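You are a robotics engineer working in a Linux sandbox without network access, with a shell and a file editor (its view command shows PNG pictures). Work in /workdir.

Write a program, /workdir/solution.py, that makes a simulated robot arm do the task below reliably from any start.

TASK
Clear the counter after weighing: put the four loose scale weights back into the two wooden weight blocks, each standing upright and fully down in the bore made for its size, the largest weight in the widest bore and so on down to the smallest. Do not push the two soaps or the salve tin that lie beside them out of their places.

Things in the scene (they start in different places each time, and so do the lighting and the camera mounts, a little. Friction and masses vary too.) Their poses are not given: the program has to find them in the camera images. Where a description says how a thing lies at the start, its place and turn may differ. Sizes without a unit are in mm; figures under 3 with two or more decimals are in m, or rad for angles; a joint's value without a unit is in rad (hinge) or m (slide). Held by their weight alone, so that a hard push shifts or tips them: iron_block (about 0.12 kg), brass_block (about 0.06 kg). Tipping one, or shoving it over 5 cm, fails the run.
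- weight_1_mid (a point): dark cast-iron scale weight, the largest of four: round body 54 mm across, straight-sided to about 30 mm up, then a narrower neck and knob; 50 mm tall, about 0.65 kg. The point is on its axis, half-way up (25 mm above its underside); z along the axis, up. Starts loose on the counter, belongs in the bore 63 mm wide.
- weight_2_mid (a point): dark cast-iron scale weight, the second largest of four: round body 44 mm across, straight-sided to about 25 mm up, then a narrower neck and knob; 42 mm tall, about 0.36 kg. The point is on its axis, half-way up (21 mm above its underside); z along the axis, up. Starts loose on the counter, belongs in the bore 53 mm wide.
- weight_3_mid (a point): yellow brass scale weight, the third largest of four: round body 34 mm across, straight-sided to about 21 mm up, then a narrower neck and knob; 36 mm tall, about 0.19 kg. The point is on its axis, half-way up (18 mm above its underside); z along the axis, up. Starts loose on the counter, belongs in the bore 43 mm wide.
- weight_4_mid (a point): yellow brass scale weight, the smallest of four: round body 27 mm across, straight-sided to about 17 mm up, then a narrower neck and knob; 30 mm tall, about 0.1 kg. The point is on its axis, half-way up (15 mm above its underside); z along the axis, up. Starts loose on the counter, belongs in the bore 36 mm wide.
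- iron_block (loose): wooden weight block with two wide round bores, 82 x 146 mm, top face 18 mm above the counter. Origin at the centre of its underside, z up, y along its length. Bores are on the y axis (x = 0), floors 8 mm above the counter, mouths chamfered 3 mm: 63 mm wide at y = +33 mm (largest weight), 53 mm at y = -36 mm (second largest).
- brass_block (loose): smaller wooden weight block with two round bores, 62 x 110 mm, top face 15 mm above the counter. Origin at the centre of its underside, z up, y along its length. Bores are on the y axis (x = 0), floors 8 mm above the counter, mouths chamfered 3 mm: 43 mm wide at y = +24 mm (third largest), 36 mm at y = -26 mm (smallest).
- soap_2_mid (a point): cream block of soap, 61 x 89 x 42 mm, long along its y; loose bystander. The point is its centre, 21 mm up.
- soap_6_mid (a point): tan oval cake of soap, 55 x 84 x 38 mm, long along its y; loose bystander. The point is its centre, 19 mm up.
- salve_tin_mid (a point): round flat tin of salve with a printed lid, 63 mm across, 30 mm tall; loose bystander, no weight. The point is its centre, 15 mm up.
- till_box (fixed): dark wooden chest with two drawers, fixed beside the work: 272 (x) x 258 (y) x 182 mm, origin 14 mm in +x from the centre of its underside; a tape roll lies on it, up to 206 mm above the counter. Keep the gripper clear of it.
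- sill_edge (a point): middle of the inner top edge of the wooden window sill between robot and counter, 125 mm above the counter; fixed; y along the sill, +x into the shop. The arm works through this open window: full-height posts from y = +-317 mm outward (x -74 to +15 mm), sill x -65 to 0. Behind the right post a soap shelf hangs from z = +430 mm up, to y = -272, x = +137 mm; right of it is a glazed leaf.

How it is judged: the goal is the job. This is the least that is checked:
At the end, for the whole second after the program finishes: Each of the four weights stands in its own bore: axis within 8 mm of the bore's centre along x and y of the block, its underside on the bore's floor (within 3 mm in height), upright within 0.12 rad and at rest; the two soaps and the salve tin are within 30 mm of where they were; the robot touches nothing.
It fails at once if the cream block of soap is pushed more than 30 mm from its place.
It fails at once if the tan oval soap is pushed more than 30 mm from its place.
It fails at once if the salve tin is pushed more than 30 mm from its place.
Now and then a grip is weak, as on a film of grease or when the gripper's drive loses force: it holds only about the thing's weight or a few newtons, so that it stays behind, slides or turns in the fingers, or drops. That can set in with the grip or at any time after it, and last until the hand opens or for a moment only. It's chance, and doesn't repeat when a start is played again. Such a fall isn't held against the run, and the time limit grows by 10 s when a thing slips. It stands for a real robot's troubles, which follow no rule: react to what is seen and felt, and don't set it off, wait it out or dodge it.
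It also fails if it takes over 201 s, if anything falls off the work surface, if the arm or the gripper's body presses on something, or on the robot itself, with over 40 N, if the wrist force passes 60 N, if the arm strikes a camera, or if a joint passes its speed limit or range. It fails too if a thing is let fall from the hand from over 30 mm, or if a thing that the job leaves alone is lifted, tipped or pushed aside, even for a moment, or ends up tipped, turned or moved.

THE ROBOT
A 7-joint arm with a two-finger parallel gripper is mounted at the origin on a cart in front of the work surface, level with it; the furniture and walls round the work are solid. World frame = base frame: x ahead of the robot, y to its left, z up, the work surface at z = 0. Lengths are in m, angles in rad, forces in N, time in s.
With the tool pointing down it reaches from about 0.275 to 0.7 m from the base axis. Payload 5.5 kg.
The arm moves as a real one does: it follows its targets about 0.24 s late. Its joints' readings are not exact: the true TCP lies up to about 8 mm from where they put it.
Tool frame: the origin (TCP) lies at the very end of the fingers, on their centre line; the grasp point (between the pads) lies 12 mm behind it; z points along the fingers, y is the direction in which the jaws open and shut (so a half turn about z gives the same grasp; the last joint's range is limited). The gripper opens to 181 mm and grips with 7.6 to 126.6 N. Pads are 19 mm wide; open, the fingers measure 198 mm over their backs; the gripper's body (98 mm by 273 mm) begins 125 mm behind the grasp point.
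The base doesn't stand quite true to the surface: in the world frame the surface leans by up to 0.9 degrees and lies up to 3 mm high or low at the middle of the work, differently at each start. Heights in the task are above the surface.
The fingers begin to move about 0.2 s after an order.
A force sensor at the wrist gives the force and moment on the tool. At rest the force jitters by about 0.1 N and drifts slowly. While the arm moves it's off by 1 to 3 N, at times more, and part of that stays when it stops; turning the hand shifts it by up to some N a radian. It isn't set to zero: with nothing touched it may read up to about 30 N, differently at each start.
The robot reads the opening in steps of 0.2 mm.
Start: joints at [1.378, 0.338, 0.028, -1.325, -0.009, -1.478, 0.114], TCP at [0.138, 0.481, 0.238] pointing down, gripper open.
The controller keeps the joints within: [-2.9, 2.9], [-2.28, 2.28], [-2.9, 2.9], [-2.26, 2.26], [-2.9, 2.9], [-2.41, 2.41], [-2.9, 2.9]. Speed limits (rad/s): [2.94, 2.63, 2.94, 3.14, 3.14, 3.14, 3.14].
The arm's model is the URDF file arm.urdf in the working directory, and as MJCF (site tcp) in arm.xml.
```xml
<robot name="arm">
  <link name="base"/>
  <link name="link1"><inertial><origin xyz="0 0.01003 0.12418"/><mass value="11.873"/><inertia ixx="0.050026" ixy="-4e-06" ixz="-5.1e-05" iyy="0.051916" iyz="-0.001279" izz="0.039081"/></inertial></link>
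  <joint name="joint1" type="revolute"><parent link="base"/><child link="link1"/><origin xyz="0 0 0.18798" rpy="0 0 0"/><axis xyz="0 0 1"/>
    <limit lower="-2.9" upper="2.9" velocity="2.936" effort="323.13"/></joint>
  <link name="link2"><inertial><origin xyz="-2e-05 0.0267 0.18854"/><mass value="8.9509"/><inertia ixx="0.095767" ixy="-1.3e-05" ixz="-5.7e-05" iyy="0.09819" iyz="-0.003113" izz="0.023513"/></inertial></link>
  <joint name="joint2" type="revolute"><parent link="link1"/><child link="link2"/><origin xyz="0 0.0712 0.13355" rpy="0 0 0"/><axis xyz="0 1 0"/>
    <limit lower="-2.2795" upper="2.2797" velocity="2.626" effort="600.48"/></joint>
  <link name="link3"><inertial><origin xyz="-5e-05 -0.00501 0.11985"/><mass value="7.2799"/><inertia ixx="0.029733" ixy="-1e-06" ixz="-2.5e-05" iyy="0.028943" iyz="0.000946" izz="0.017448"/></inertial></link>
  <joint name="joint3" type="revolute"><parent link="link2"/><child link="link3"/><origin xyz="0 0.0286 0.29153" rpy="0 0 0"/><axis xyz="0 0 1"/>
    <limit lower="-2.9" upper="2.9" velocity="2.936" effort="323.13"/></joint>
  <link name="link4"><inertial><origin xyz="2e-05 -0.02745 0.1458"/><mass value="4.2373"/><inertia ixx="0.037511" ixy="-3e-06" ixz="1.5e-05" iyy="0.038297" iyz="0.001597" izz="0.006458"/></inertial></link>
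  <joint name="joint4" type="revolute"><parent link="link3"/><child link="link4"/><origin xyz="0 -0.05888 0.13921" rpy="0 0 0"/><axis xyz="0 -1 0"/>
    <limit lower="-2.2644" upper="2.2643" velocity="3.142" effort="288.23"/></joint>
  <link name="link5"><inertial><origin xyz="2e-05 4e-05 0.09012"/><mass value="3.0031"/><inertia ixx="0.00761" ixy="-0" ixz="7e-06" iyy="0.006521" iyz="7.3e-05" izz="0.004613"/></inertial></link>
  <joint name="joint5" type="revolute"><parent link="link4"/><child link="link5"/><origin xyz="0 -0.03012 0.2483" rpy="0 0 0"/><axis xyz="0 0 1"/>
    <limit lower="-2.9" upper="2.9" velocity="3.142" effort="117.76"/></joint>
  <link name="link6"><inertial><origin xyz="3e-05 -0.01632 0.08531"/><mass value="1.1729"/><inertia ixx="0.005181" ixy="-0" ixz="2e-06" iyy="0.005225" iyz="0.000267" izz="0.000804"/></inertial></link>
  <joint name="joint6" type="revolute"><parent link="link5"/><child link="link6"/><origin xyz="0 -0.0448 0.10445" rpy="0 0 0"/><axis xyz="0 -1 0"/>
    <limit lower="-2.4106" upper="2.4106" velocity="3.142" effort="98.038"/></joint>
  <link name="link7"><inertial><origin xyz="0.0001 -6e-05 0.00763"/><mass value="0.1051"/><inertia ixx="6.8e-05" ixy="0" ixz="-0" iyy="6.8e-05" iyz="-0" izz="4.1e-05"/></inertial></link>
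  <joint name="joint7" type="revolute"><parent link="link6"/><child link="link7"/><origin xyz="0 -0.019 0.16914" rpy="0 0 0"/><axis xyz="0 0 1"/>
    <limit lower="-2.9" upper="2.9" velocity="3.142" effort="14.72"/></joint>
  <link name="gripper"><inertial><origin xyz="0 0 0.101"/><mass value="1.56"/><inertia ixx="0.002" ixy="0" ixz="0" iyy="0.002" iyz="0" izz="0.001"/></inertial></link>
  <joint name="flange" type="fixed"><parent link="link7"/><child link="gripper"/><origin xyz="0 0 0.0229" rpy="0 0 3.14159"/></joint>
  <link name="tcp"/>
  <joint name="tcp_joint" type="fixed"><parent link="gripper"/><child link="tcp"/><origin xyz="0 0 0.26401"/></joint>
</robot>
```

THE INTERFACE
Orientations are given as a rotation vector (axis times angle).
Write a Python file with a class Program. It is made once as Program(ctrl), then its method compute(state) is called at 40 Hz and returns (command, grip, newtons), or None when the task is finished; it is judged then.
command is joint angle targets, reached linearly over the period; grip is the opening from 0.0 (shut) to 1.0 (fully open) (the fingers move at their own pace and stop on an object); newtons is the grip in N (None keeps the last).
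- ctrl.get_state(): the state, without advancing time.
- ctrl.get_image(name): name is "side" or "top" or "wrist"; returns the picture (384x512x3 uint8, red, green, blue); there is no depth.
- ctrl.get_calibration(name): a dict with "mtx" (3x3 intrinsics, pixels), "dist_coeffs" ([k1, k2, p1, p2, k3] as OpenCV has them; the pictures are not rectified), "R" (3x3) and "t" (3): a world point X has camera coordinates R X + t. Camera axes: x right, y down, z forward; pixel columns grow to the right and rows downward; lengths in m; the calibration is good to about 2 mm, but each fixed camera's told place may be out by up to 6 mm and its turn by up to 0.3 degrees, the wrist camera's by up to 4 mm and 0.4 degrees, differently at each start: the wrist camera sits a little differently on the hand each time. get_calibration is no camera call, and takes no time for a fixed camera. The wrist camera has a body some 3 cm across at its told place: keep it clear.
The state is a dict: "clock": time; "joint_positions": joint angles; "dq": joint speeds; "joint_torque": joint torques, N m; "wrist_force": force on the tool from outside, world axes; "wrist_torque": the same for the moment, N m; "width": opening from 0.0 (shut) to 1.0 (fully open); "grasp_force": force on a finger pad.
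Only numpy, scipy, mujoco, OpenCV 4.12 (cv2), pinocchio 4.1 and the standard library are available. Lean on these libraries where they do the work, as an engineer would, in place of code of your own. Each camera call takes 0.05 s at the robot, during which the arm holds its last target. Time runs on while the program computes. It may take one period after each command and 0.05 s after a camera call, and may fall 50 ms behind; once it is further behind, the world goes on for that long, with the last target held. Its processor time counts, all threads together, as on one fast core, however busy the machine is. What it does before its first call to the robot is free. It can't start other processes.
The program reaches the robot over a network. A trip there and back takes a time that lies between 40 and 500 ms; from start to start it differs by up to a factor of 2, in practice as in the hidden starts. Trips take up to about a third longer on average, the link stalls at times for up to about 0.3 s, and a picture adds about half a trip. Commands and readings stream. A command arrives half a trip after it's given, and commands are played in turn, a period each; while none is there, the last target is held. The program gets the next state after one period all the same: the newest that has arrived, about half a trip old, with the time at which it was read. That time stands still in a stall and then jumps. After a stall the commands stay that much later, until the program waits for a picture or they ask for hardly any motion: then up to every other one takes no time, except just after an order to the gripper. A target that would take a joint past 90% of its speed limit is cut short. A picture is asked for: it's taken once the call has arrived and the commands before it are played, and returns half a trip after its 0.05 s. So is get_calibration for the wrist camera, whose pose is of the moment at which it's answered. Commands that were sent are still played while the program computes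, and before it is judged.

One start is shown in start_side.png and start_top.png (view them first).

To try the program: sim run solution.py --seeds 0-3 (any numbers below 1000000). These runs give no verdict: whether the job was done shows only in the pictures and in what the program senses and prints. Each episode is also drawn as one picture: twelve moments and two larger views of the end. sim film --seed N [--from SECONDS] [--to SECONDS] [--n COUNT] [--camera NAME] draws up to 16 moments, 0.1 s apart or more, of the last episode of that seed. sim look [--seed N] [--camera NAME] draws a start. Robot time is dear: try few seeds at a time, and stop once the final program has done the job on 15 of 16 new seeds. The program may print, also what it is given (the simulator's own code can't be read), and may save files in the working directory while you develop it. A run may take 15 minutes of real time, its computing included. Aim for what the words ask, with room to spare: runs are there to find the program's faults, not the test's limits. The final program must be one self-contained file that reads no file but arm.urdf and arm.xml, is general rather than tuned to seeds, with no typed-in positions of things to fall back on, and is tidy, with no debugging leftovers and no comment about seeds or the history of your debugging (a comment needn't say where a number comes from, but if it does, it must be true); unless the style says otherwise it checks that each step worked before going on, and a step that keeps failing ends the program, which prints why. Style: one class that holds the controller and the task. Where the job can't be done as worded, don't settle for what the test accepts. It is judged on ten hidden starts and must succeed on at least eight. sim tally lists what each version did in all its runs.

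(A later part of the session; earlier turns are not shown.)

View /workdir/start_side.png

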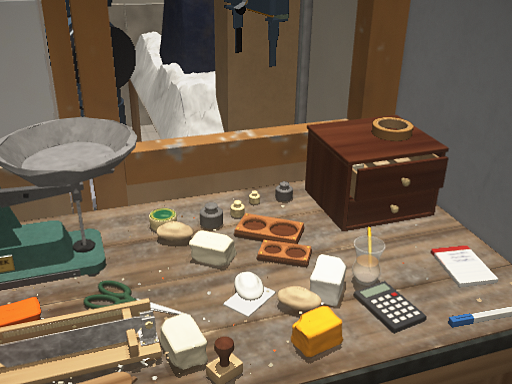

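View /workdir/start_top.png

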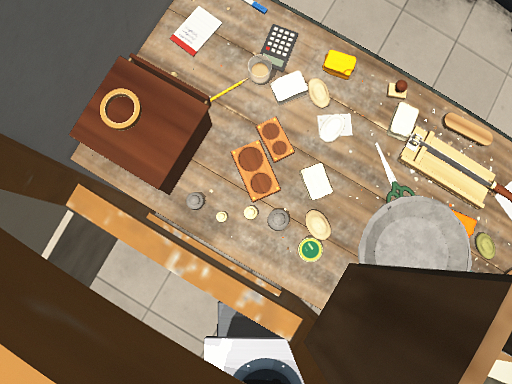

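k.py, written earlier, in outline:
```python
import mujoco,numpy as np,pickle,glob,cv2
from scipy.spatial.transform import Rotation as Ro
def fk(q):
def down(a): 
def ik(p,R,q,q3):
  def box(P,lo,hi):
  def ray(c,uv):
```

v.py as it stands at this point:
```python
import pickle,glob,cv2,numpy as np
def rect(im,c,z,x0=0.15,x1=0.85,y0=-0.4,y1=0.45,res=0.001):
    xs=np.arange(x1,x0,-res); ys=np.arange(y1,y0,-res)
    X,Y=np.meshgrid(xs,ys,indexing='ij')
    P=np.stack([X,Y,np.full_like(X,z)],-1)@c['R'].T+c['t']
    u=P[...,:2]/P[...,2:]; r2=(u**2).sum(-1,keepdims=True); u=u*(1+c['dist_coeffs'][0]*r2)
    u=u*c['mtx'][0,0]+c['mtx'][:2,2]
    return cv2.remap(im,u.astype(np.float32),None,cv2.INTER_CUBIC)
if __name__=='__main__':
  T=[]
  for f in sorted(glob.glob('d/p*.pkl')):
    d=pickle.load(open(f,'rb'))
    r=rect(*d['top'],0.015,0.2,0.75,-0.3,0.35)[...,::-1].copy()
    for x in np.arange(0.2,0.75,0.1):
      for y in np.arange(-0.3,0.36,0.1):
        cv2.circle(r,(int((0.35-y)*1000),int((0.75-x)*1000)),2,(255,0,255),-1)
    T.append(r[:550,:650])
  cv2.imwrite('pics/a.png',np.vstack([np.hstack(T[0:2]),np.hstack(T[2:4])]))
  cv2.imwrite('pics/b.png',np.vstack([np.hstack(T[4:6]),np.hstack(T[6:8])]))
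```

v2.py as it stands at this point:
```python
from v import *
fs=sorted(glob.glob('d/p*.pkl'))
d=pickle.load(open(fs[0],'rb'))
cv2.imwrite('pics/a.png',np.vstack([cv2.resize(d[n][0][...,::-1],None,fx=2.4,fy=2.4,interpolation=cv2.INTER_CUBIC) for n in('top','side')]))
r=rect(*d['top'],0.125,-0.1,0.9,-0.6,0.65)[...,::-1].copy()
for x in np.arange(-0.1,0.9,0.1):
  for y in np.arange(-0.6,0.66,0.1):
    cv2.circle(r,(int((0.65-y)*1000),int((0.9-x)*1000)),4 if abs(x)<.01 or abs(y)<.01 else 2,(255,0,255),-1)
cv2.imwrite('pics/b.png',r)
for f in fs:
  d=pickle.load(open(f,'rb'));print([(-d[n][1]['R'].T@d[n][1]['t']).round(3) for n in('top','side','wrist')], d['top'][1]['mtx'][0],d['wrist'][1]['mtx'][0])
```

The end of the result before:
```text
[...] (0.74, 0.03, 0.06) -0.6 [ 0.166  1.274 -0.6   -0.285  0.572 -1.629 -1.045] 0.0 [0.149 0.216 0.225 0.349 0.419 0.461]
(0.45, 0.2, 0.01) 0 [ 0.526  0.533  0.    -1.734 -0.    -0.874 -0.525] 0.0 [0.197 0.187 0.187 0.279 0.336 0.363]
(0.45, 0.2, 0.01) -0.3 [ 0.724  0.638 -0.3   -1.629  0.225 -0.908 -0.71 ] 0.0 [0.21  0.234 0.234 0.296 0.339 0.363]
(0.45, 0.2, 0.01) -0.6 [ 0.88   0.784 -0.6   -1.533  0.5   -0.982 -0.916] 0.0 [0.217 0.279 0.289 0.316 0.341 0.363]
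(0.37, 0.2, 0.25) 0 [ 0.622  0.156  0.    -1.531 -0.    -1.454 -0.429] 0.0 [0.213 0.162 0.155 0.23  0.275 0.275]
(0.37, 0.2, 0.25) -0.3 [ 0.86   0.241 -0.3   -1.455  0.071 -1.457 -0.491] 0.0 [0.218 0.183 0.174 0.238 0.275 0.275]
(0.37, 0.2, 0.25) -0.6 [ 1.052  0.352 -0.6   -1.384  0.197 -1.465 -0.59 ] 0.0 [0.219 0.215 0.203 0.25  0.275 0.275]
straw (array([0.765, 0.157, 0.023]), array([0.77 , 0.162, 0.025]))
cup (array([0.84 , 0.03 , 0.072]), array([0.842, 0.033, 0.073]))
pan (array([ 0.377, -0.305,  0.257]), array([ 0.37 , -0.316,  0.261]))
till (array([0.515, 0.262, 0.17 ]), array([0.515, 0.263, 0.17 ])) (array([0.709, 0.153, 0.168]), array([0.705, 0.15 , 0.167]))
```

```bash
cd /workdir; cat > probe2.py <<'E'
import numpy as np, pickle, os, mujoco
from scipy.spatial.transform import Rotation as Ro
m=mujoco.MjModel.from_xml_path('arm.xml');d=mujoco.MjData(m)
def fk(q):
    d.qpos[:]=q;mujoco.mj_kinematics(m,d);mujoco.mj_comPos(m,d);return d.site_xpos[0].copy(),d.site_xmat[0].reshape(3,3).copy()
def down(a): 
    y=np.array([np.cos(a),np.sin(a),0]);z=np.array([0,0,-1.]);return np.c_[np.cross(y,z),y,z]
def ik(p,R,q,q3):
    q=q.copy();q[2]=q3;J=np.zeros((6,7));I=[0,1,3,4,5,6]
    for i in range(20):
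        a,B=fk(q);e=np.r_[p-a,Ro.from_matrix(R@B.T).as_rotvec()]
        if abs(e).max()<1e-6:break
        mujoco.mj_jacSite(m,d,J[:3],J[3:],0);K=J[:,I]
        q[I]+=np.clip(K.T@np.linalg.solve(K@K.T+1e-4*np.eye(6),e),-.2,.2)
    return q
class Program:
    def __init__(s, ctrl):
        s.c=ctrl; s.g=None; s.grip=1.; s.L=[]; s.I=[]
    def compute(s, st):
        s.st=st
        if s.g is None:
            s.q=np.array(st['joint_positions']); p,R=fk(s.q); s.x=np.r_[p,np.arctan2(R[1,1],R[0,1]),s.q[2]]; s.g=s.run()
        try: next(s.g)
        except StopIteration:
            pickle.dump((s.L,s.I),open(f'd/w{os.getpid()}.pkl','wb')); return None
        s.L.append((st,s.x.copy(),s.grip))
        return s.q,s.grip,30
    def go(s,x,T):
        a=s.x.copy();x=np.array(x);n=int(T*40)
        for i in range(1,n+1):
            u=i/n;u=u**3*(10-15*u+6*u*u);s.x=a+(x-a)*u;s.q=ik(s.x[:3],down(s.x[3]),s.q,s.x[4]);yield
    def wait(s,T):
        for i in range(int(T*40)):yield
    def snap(s,names=('wrist',)):
        yield from s.wait(.8)
        for n in names:
            s.I.append((n,s.c.get_image(n),s.c.get_calibration(n),s.c.get_state(),s.x.copy()))
    def run(s):
        yield from s.snap(('top','side'))
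        a=-.52;e=-.45
        yield from s.go([.2,.29,.25,a,-.2],1.5)
        yield from s.go([.5,.06,.22,a,e],2)
        yield from s.snap(('wrist','side','top'))
        yield from s.go([.52,.04,.13,a,e],1.2)
        yield from s.snap()
        yield from s.go([.52,.04,.22,a,e],1)
        a+=np.pi
        yield from s.go([.5,.06,.22,a,e],3)
        yield from s.snap()
        yield from s.go([.52,.04,.13,a,e],1.2)
        yield from s.snap()
        s.grip=.4
        yield from s.go([.63,.04,.08,a,e],1.2)
        yield from s.snap(('wrist','side'))
        yield from s.go([.47,.08,.08,a,e],1.2)
        yield from s.snap(('wrist','side'))
        s.grip=0.1
        yield from s.go([.40,.07,.08,a,e],1.2)
        yield from s.go([.40,.07,.014,a,e],1.2)
        yield from s.snap(('wrist','side'))
        yield from s.wait(.3)
        f0=s.st['wrist_force'][2]
        while s.x[2]>-.014 and s.st['wrist_force'][2]-f0<4:
            s.x[2]-=.002/40;s.q=ik(s.x[:3],down(s.x[3]),s.q,s.x[4]);yield
        yield from s.wait(.6)
        yield from s.go([.40,.07,.08,a,e],1.2)
        yield from s.wait(.6)
E
time sim run probe2.py --seeds 1; ls d pics
```

```text
seed 1: stopped at 37.39 s: the force at the wrist passed 60 N (37.39 s)
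  peaks (forces smoothed over 0.04 s; joint_speed as a share of its limit): {'wrist_N': 60.11, 'joint_speed': 0.6}
seed 1 drawn, picture: /workdir/pics/film_9_1.png
1 run
d:
p0_931.pkl
p1_934.pkl
p2_936.pkl
p3_932.pkl
p4_963.pkl
p5_966.pkl
p6_969.pkl
p7_972.pkl

pics:
a.png
b.png
film_9_1.png
look_1.png
look_2.png

real	0m17.370s
user	0m0.008s
sys	0m0.016s
```

View /workdir/pics/film_9_1.png

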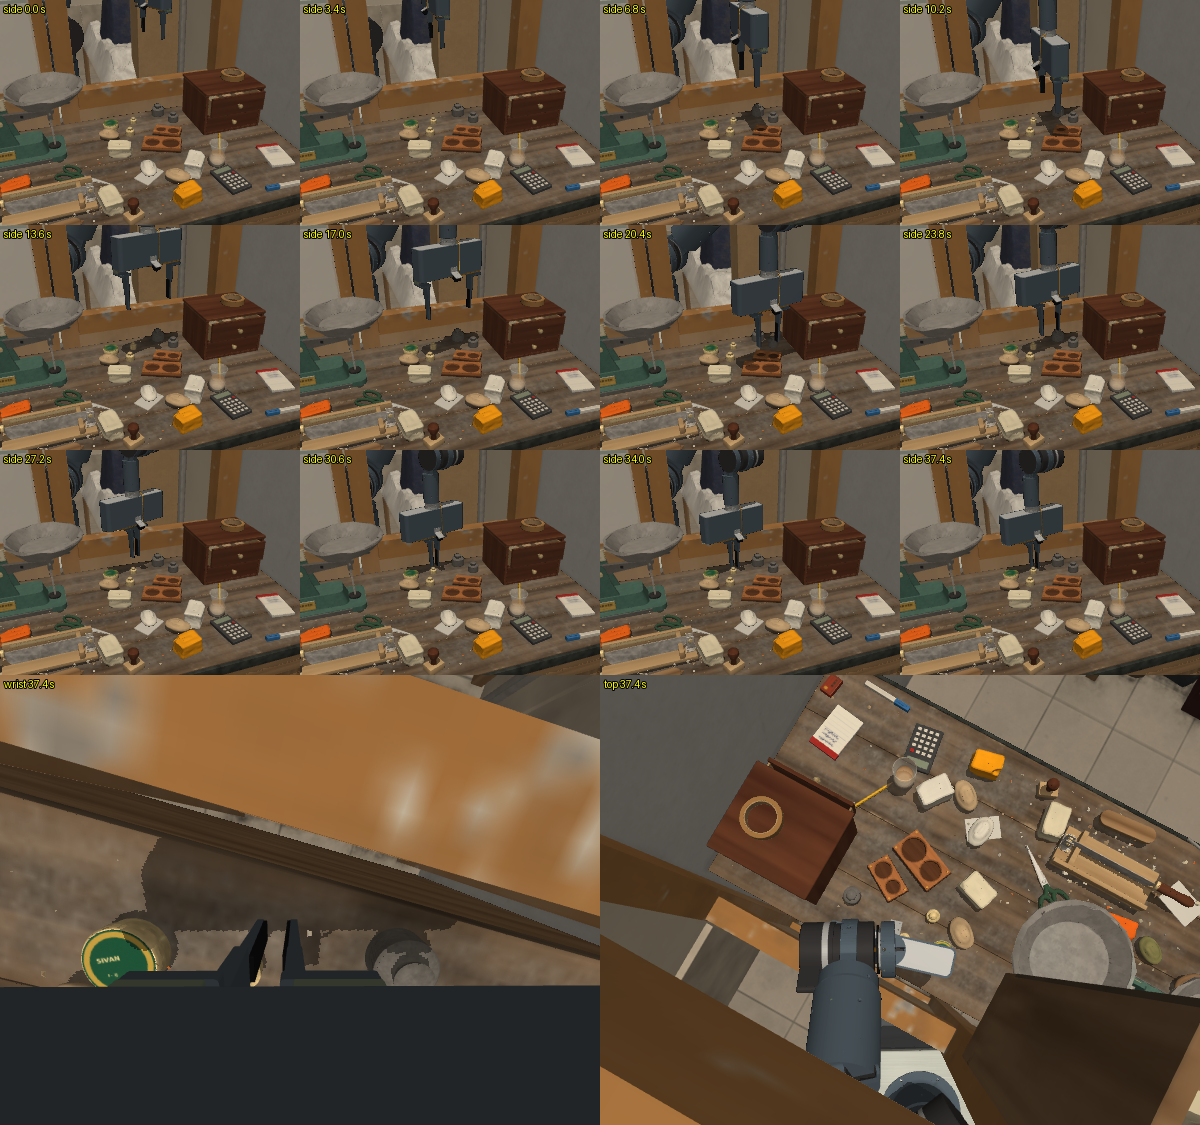

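```bash
cd /workdir; python - <<'E'
s=open('probe2.py').read()
s=s.replace("a+=np.pi","a-=np.pi")
i=s.index("        s.grip=0.1")
s=s[:i]+'''        yield from s.go([.45,.165,.07,a,e],1.2)
        yield from s.snap(('wrist','side'))
        s.grip=0.
        yield from s.go([.425,.04,.06,a,e],1.2)
        yield from s.snap(('wrist','side'))
'''
open('probe2.py','w').write(s)
E
sim run probe2.py --seeds 1; cat > v3.py <<'E'
import pickle,glob,cv2,numpy as np
from k import fk
np.set_printoptions(precision=2,suppress=True,linewidth=160)
L,I=pickle.load(open(glob.glob('d/w*')[0],'rb'))
W=[cv2.resize(i[1][:300,:,::-1],None,fx=1.6,fy=1.6,interpolation=cv2.INTER_CUBIC) for i in I if i[0]=='wrist']
cv2.imwrite('pics/a.png',np.vstack([np.hstack(W[0:2]),np.hstack(W[2:4])]))
cv2.imwrite('pics/b.png',np.vstack([np.hstack(W[4:6]),np.hstack(W[6:8])]))
cv2.imwrite('pics/c.png',np.hstack([cv2.resize(i[1][20:260,140:340,::-1],None,fx=3,fy=3,interpolation=cv2.INTER_CUBIC) for i in I if i[0]=='side'][2:5]))
for n,im,c,st,x in I:
  if n=='wrist':
    p,R=fk(st['joint_positions']);print(st['clock'],(p-x[:3])*1000,R.T@(-c['R'].T@c['t']-p)*1000,st['wrist_force'],st['width'])
for st,x,g in L[::6]:
  if st['clock']>20 and st['clock']<27: print(round(st['clock'],2),(fk(st['joint_positions'])[0]-x[:3])*1000,st['wrist_force'],g,round(st['width'],3))
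E
python v3.py
```

View /workdir/pics/a.png

View /workdir/pics/b.png

View /workdir/pics/c.png

```text
seed 1: ran (32.35 s)
  peaks (forces smoothed over 0.04 s; joint_speed as a share of its limit): {'wrist_N': 1.64, 'joint_speed': 0.62}
seed 1 drawn, picture: /workdir/pics/film_10_1.png
1 run
6.5583 [-0.01 -0.    0.  ] [  80.73   15.48 -244.28] [-0.03 -7.65 -3.11] 0.9997345719973457
10.1167 [0.01 0.03 0.  ] [  80.73   15.48 -244.28] [ 0.1  -7.5  -3.16] 0.9997345719973457
15.6167 [0.   0.01 0.01] [  80.73   15.48 -244.28] [-3.62  1.5  -3.18] 0.9997345719973457
18.3167 [ 0.01  0.03 -0.  ] [  80.73   15.48 -244.28] [-3.83  1.65 -3.18] 0.9997345719973457
21.0167 [ 0.02 -0.48  0.18] [  80.73   15.48 -244.28] [-3.9   1.36 -3.22] 0.40009953550099536
24.1667 [-0.01  0.12 -0.04] [  80.73   15.48 -244.28] [-3.59  1.69 -3.25] 0.40009953550099536
27.3417 [-0.08  0.09 -0.05] [  80.73   15.48 -244.28] [-3.67  1.46 -3.07] 0.40009953550099536
30.5 [ 0.    0.09 -0.02] [  80.73   15.48 -244.28] [-3.77  1.66 -2.98] 0.0020570670205706703
20.01 [-2.32 -1.05  0.12] [-3.79  1.5  -3.34] 0.4 0.4
20.16 [-0.42 -0.31  1.15] [-3.95  1.78 -3.09] 0.4 0.4
20.32 [-0.03 -0.23  0.8 ] [-3.94  1.55 -3.39] 0.4 0.4
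21.6 [ 3.96 -1.46  0.17] [-3.91  1.45 -3.32] 0.4 0.4
21.77 [20.29 -5.55  0.17] [-3.9   1.52 -3.13] 0.4 0.4
21.91 [ 49.67 -12.87   0.16] [-3.96  1.09 -3.18] 0.4 0.4
22.04 [ 85.15 -21.58  -0.67] [-2.74  1.36 -2.79] 0.4 0.4
22.18 [110.27 -28.09  -3.78] [-3.04  1.75 -4.19] 0.4 0.4
22.34 [112.99 -28.04  -2.83] [-3.31  1.   -2.55] 0.4 0.4
22.52 [ 88.67 -21.1   -1.57] [-3.66  0.69 -2.92] 0.4 0.4
22.65 [ 60.17 -13.26  -0.54] [-4.46  0.61 -2.23] 0.4 0.4
22.79 [32.42 -5.82  0.22] [-4.67  1.84 -3.13] 0.4 0.4
22.93 [13.78 -1.02  0.5 ] [-4.14  2.11 -2.52] 0.4 0.4
23.11 [ 4.16 -0.01  0.04] [-4.25  1.84 -3.6 ] 0.4 0.4
23.24 [ 1.57 -0.18 -0.52] [-3.7   1.47 -3.05] 0.4 0.4
23.42 [ 0.44 -0.16 -0.47] [-3.63  1.57 -3.05] 0.4 0.4
24.73 [ 0.18 -0.7   0.06] [-3.43  1.63 -3.2 ] 0.4 0.4
24.88 [ 1.64 -6.92  0.8 ] [-3.55  1.46 -3.14] 0.4 0.4
25.02 [  4.82 -20.43   2.39] [-3.51  1.6  -3.06] 0.4 0.4
25.2 [  8.93 -38.46   4.51] [-3.41  1.29 -3.1 ] 0.4 0.4
25.33 [ 13.08 -54.93   6.5 ] [-3.56  1.1  -3.05] 0.4 0.4
25.48 [ 14.84 -61.91   7.62] [-3.67  0.63 -3.3 ] 0.4 0.4
25.64 [ 13.78 -55.05   7.81] [-3.6   0.8  -3.12] 0.4 0.4
25.79 [ 10.69 -39.09   7.06] [-4.1   1.43 -3.78] 0.4 0.4
25.94 [  5.49 -21.78   3.54] [-3.62  1.65 -2.9 ] 0.4 0.4
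26.07 [  1.48 -11.03   0.83] [-3.03  1.82 -3.14] 0.4 0.4
26.23 [-1.   -4.38 -0.53] [-3.46  1.59 -3.41] 0.4 0.4
26.39 [-1.72 -2.29 -0.85] [-3.78  1.44 -3.28] 0.4 0.4
26.53 [-1.94 -1.71 -0.97] [-3.89  1.22 -3.27] 0.4 0.4
```

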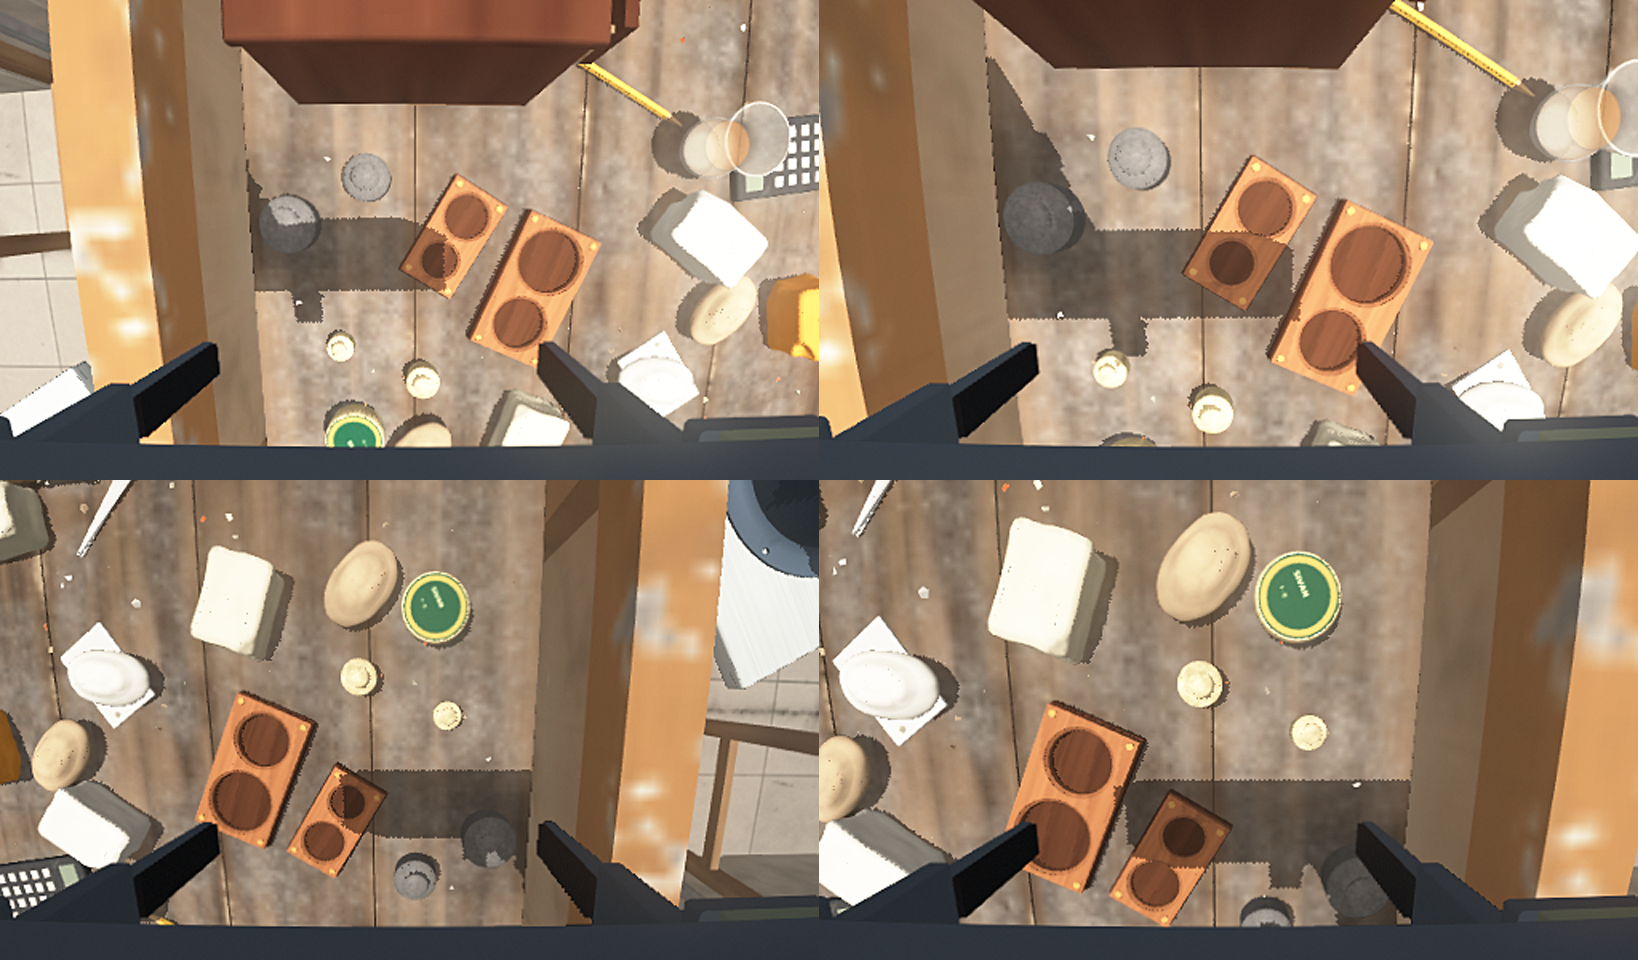

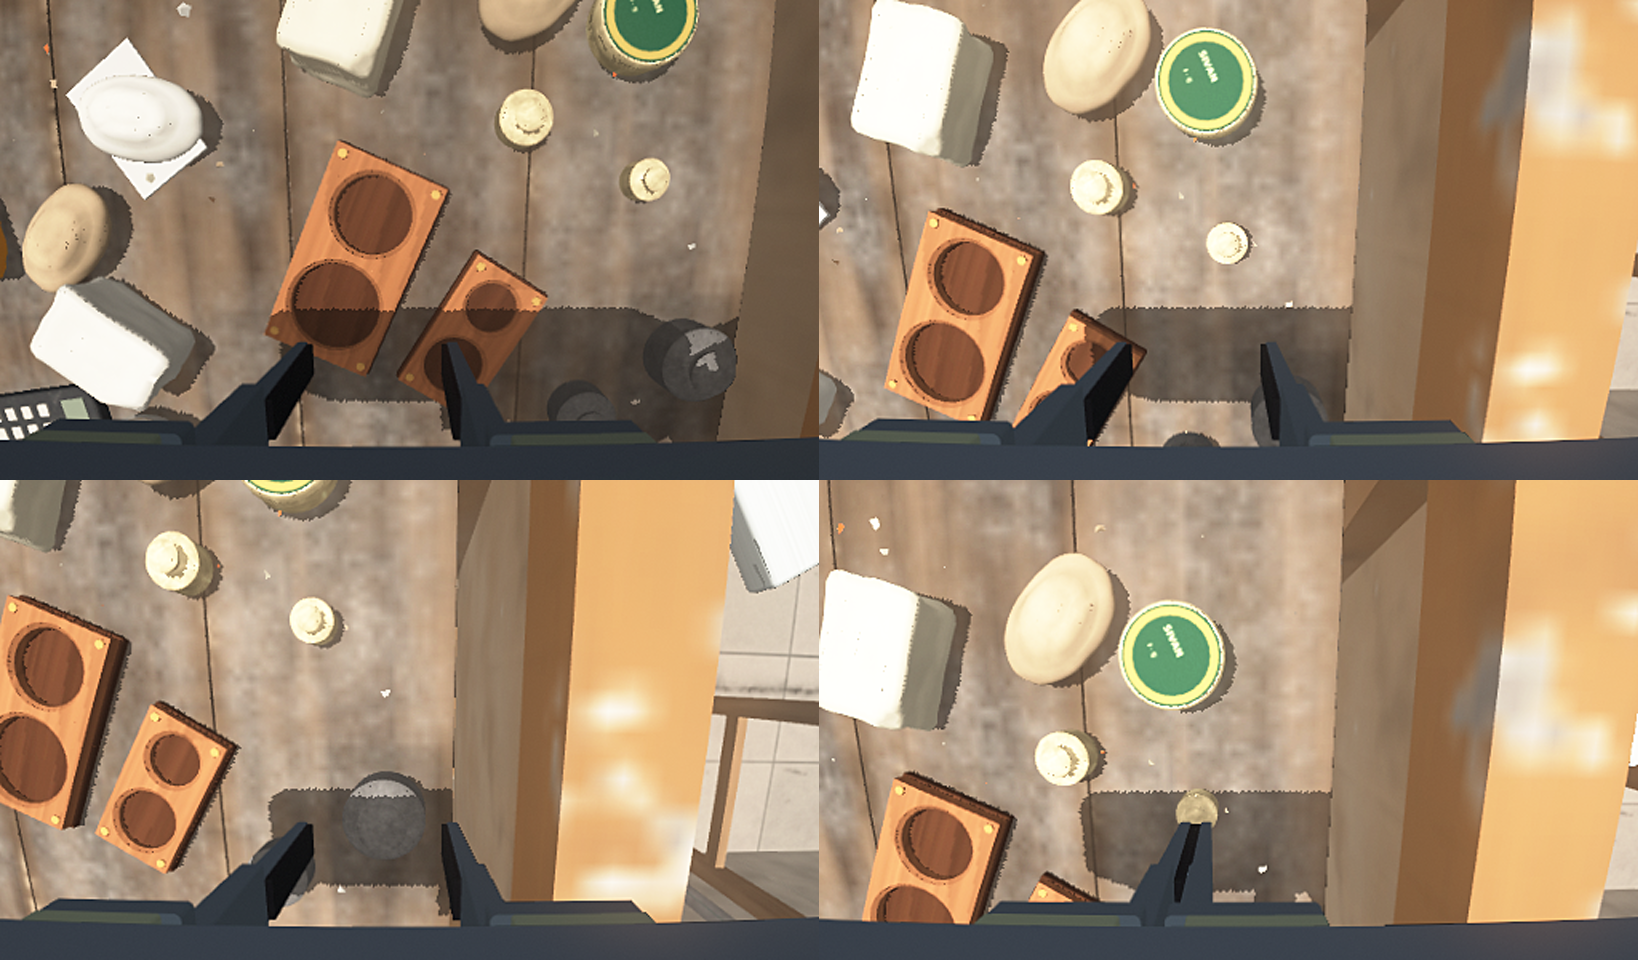

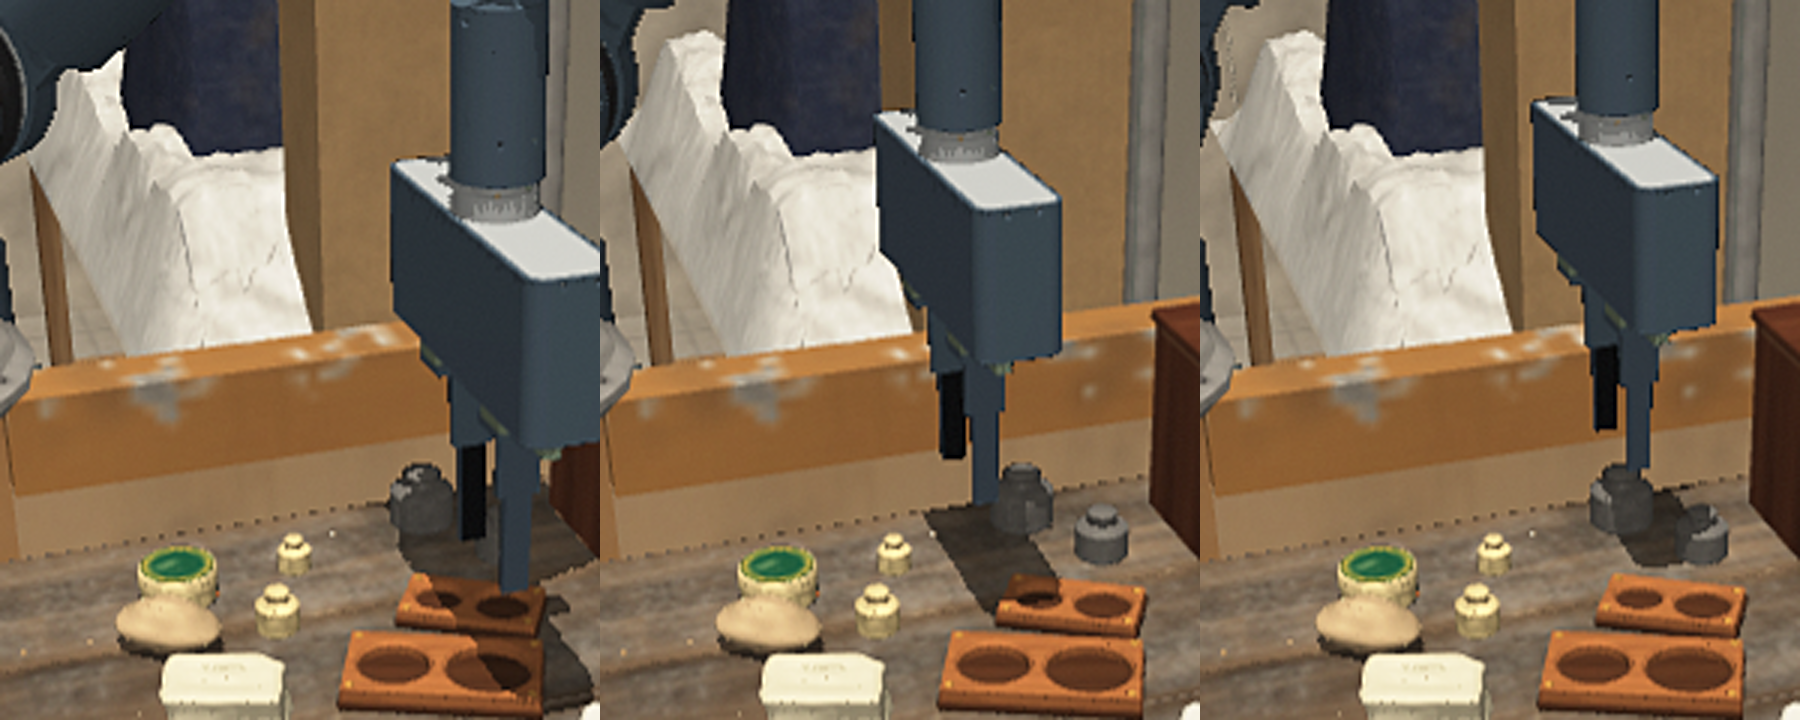

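```bash
cd /workdir; cat > v4.py <<'E'
import pickle,glob,cv2,numpy as np
L,I=pickle.load(open(glob.glob('d/w*')[0],'rb'))
W=[i[1] for i in I if i[0]=='wrist']
def ch(im):
    l=np.log(im.astype(np.float32)+4)
    a=l[...,0]-l[...,1];b=l[...,1]-l[...,2]
    return np.hstack([cv2.applyColorMap(np.clip((x+.2)*255/.9,0,255).astype(np.uint8),cv2.COLORMAP_TURBO) for x in(a,b)])
P=[pickle.load(open(f,'rb')) for f in sorted(glob.glob('d/p*'))]
cv2.imwrite('pics/a.png',cv2.resize(np.vstack([ch(W[1][:290]),ch(W[6][:290]),ch(P[2]['top'][0][50:340])]),None,fx=1.5,fy=1.5))
z=lambda im,x,y,w,h,f:cv2.resize(im[y:y+h,x:x+w,::-1],None,fx=f,fy=f,interpolation=cv2.INTER_NEAREST)
cv2.imwrite('pics/b.png',np.vstack([np.hstack([z(W[1],70,195,80,80,6),z(W[1],325,195,80,80,6),z(W[7],195,190,80,80,6)]),np.hstack([z(W[6],80,20,80,80,6),z(W[6],70,150,80,80,6),z(W[6],200,170,80,80,6)])]))
E
python v4.py
```

View /workdir/pics/a.png

View /workdir/pics/b.png

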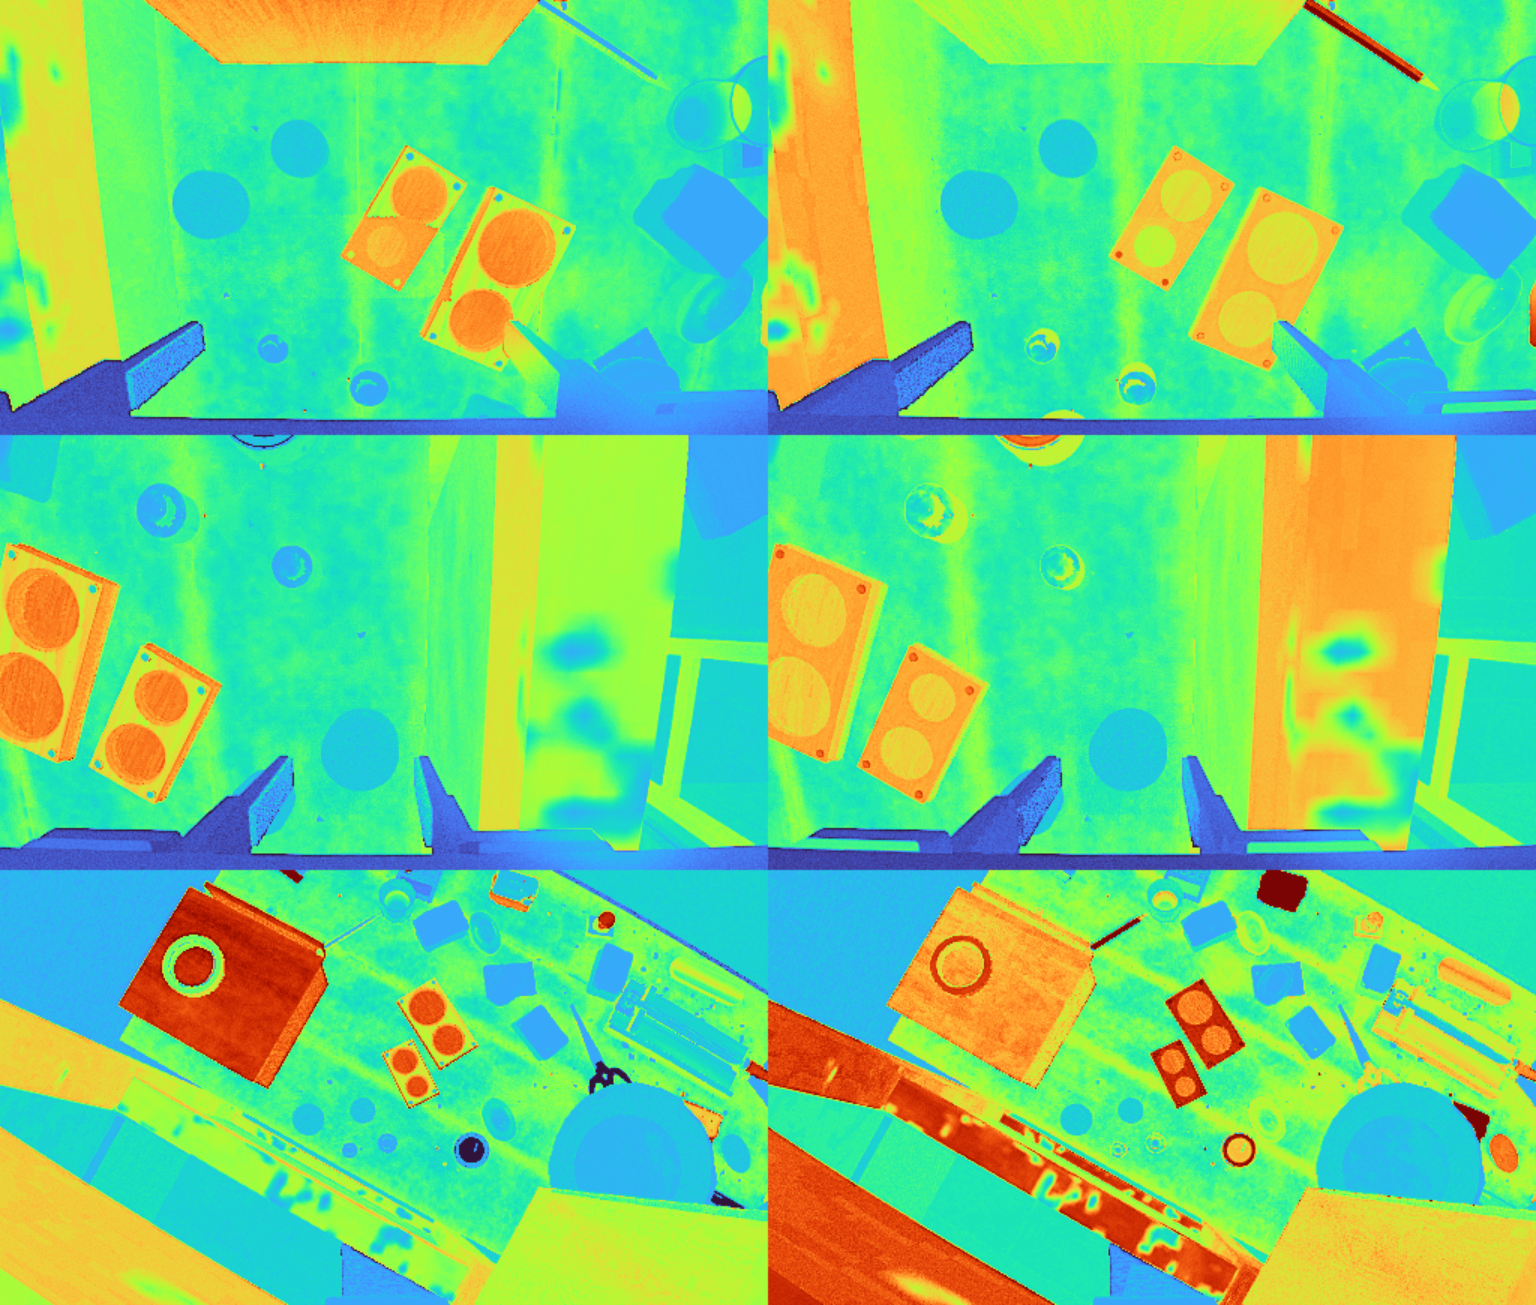

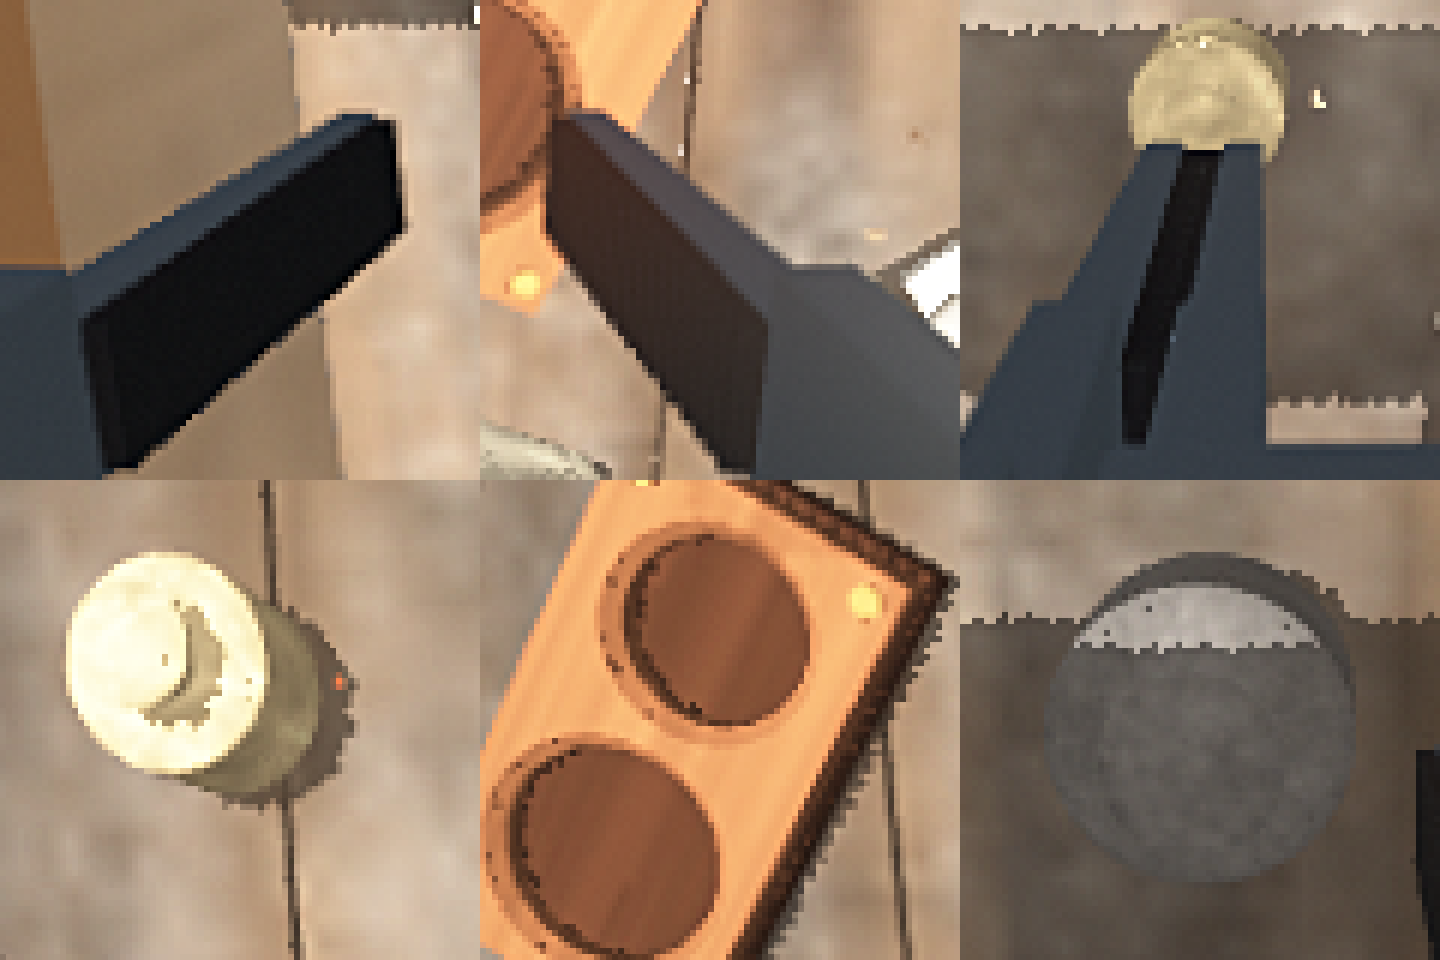

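```bash
cd /workdir; cat > probe3.py <<'E'
import pickle, os
class Program:
    def __init__(s, ctrl): s.c=ctrl
    def compute(s, st):
        pickle.dump({'top':(s.c.get_image('top'), s.c.get_calibration('top'))},open(f'd/pz{os.getpid()}.pkl','wb'))
E
sim run probe3.py --seeds 8-23 | tail -3; cat > v5.py <<'E'
from v import *
T=[]
for f in sorted(glob.glob('d/p*.pkl')):
    d=pickle.load(open(f,'rb'))
    r=rect(*d['top'],0.015,0.28,0.83,-0.25,0.35,0.00166)
    T.append(r[:330,:360,::-1])
    im=rect(*d['top'],0.0,0.4,0.7,-0.1,0.2,0.002).astype(float)+4
    print(np.median(im.reshape(-1,3),0), np.median(np.log(im[...,0]/im[...,1])).round(3), np.median(np.log(im[...,1]/im[...,2])).round(3))
cv2.imwrite('pics/a.png',np.vstack([np.hstack(T[i:i+4]) for i in range(8,24,4)]))
E
python v5.py
```

View /workdir/pics/a.png

```text
seed 23: ran (1.94 s)
  peaks (forces smoothed over 0.04 s; joint_speed as a share of its limit): {'wrist_N': 0.03, 'joint_speed': 0.0}
16 run
[188. 159. 118.] 0.171 0.267
[197. 170. 131.] 0.147 0.225
[185.  159.  128.5] 0.149 0.19
[180. 156. 122.] 0.15 0.218
[190. 164. 127.] 0.145 0.22
[202. 170. 131.] 0.171 0.239
[191. 164. 130.] 0.153 0.195
[179. 154. 122.] 0.147 0.208
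[204. 176. 137.] 0.143 0.213
[182. 156. 121.] 0.153 0.21
[210. 174. 129.] 0.182 0.271
[187. 157. 121.] 0.178 0.227
[187. 163. 129.] 0.141 0.205
[187. 162. 127.] 0.134 0.213
[187. 159. 126.] 0.159 0.211
[191. 163. 126.] 0.162 0.233
[196. 171. 133.] 0.134 0.213
[179. 146. 106.] 0.209 0.292
[191. 165. 128.] 0.148 0.223
[189. 163. 128.] 0.157 0.212
[158. 135. 104.] 0.151 0.215
[188. 162. 128.] 0.15 0.199
[202. 170. 133.] 0.172 0.222
[162. 133.  96.] 0.19 0.261
```

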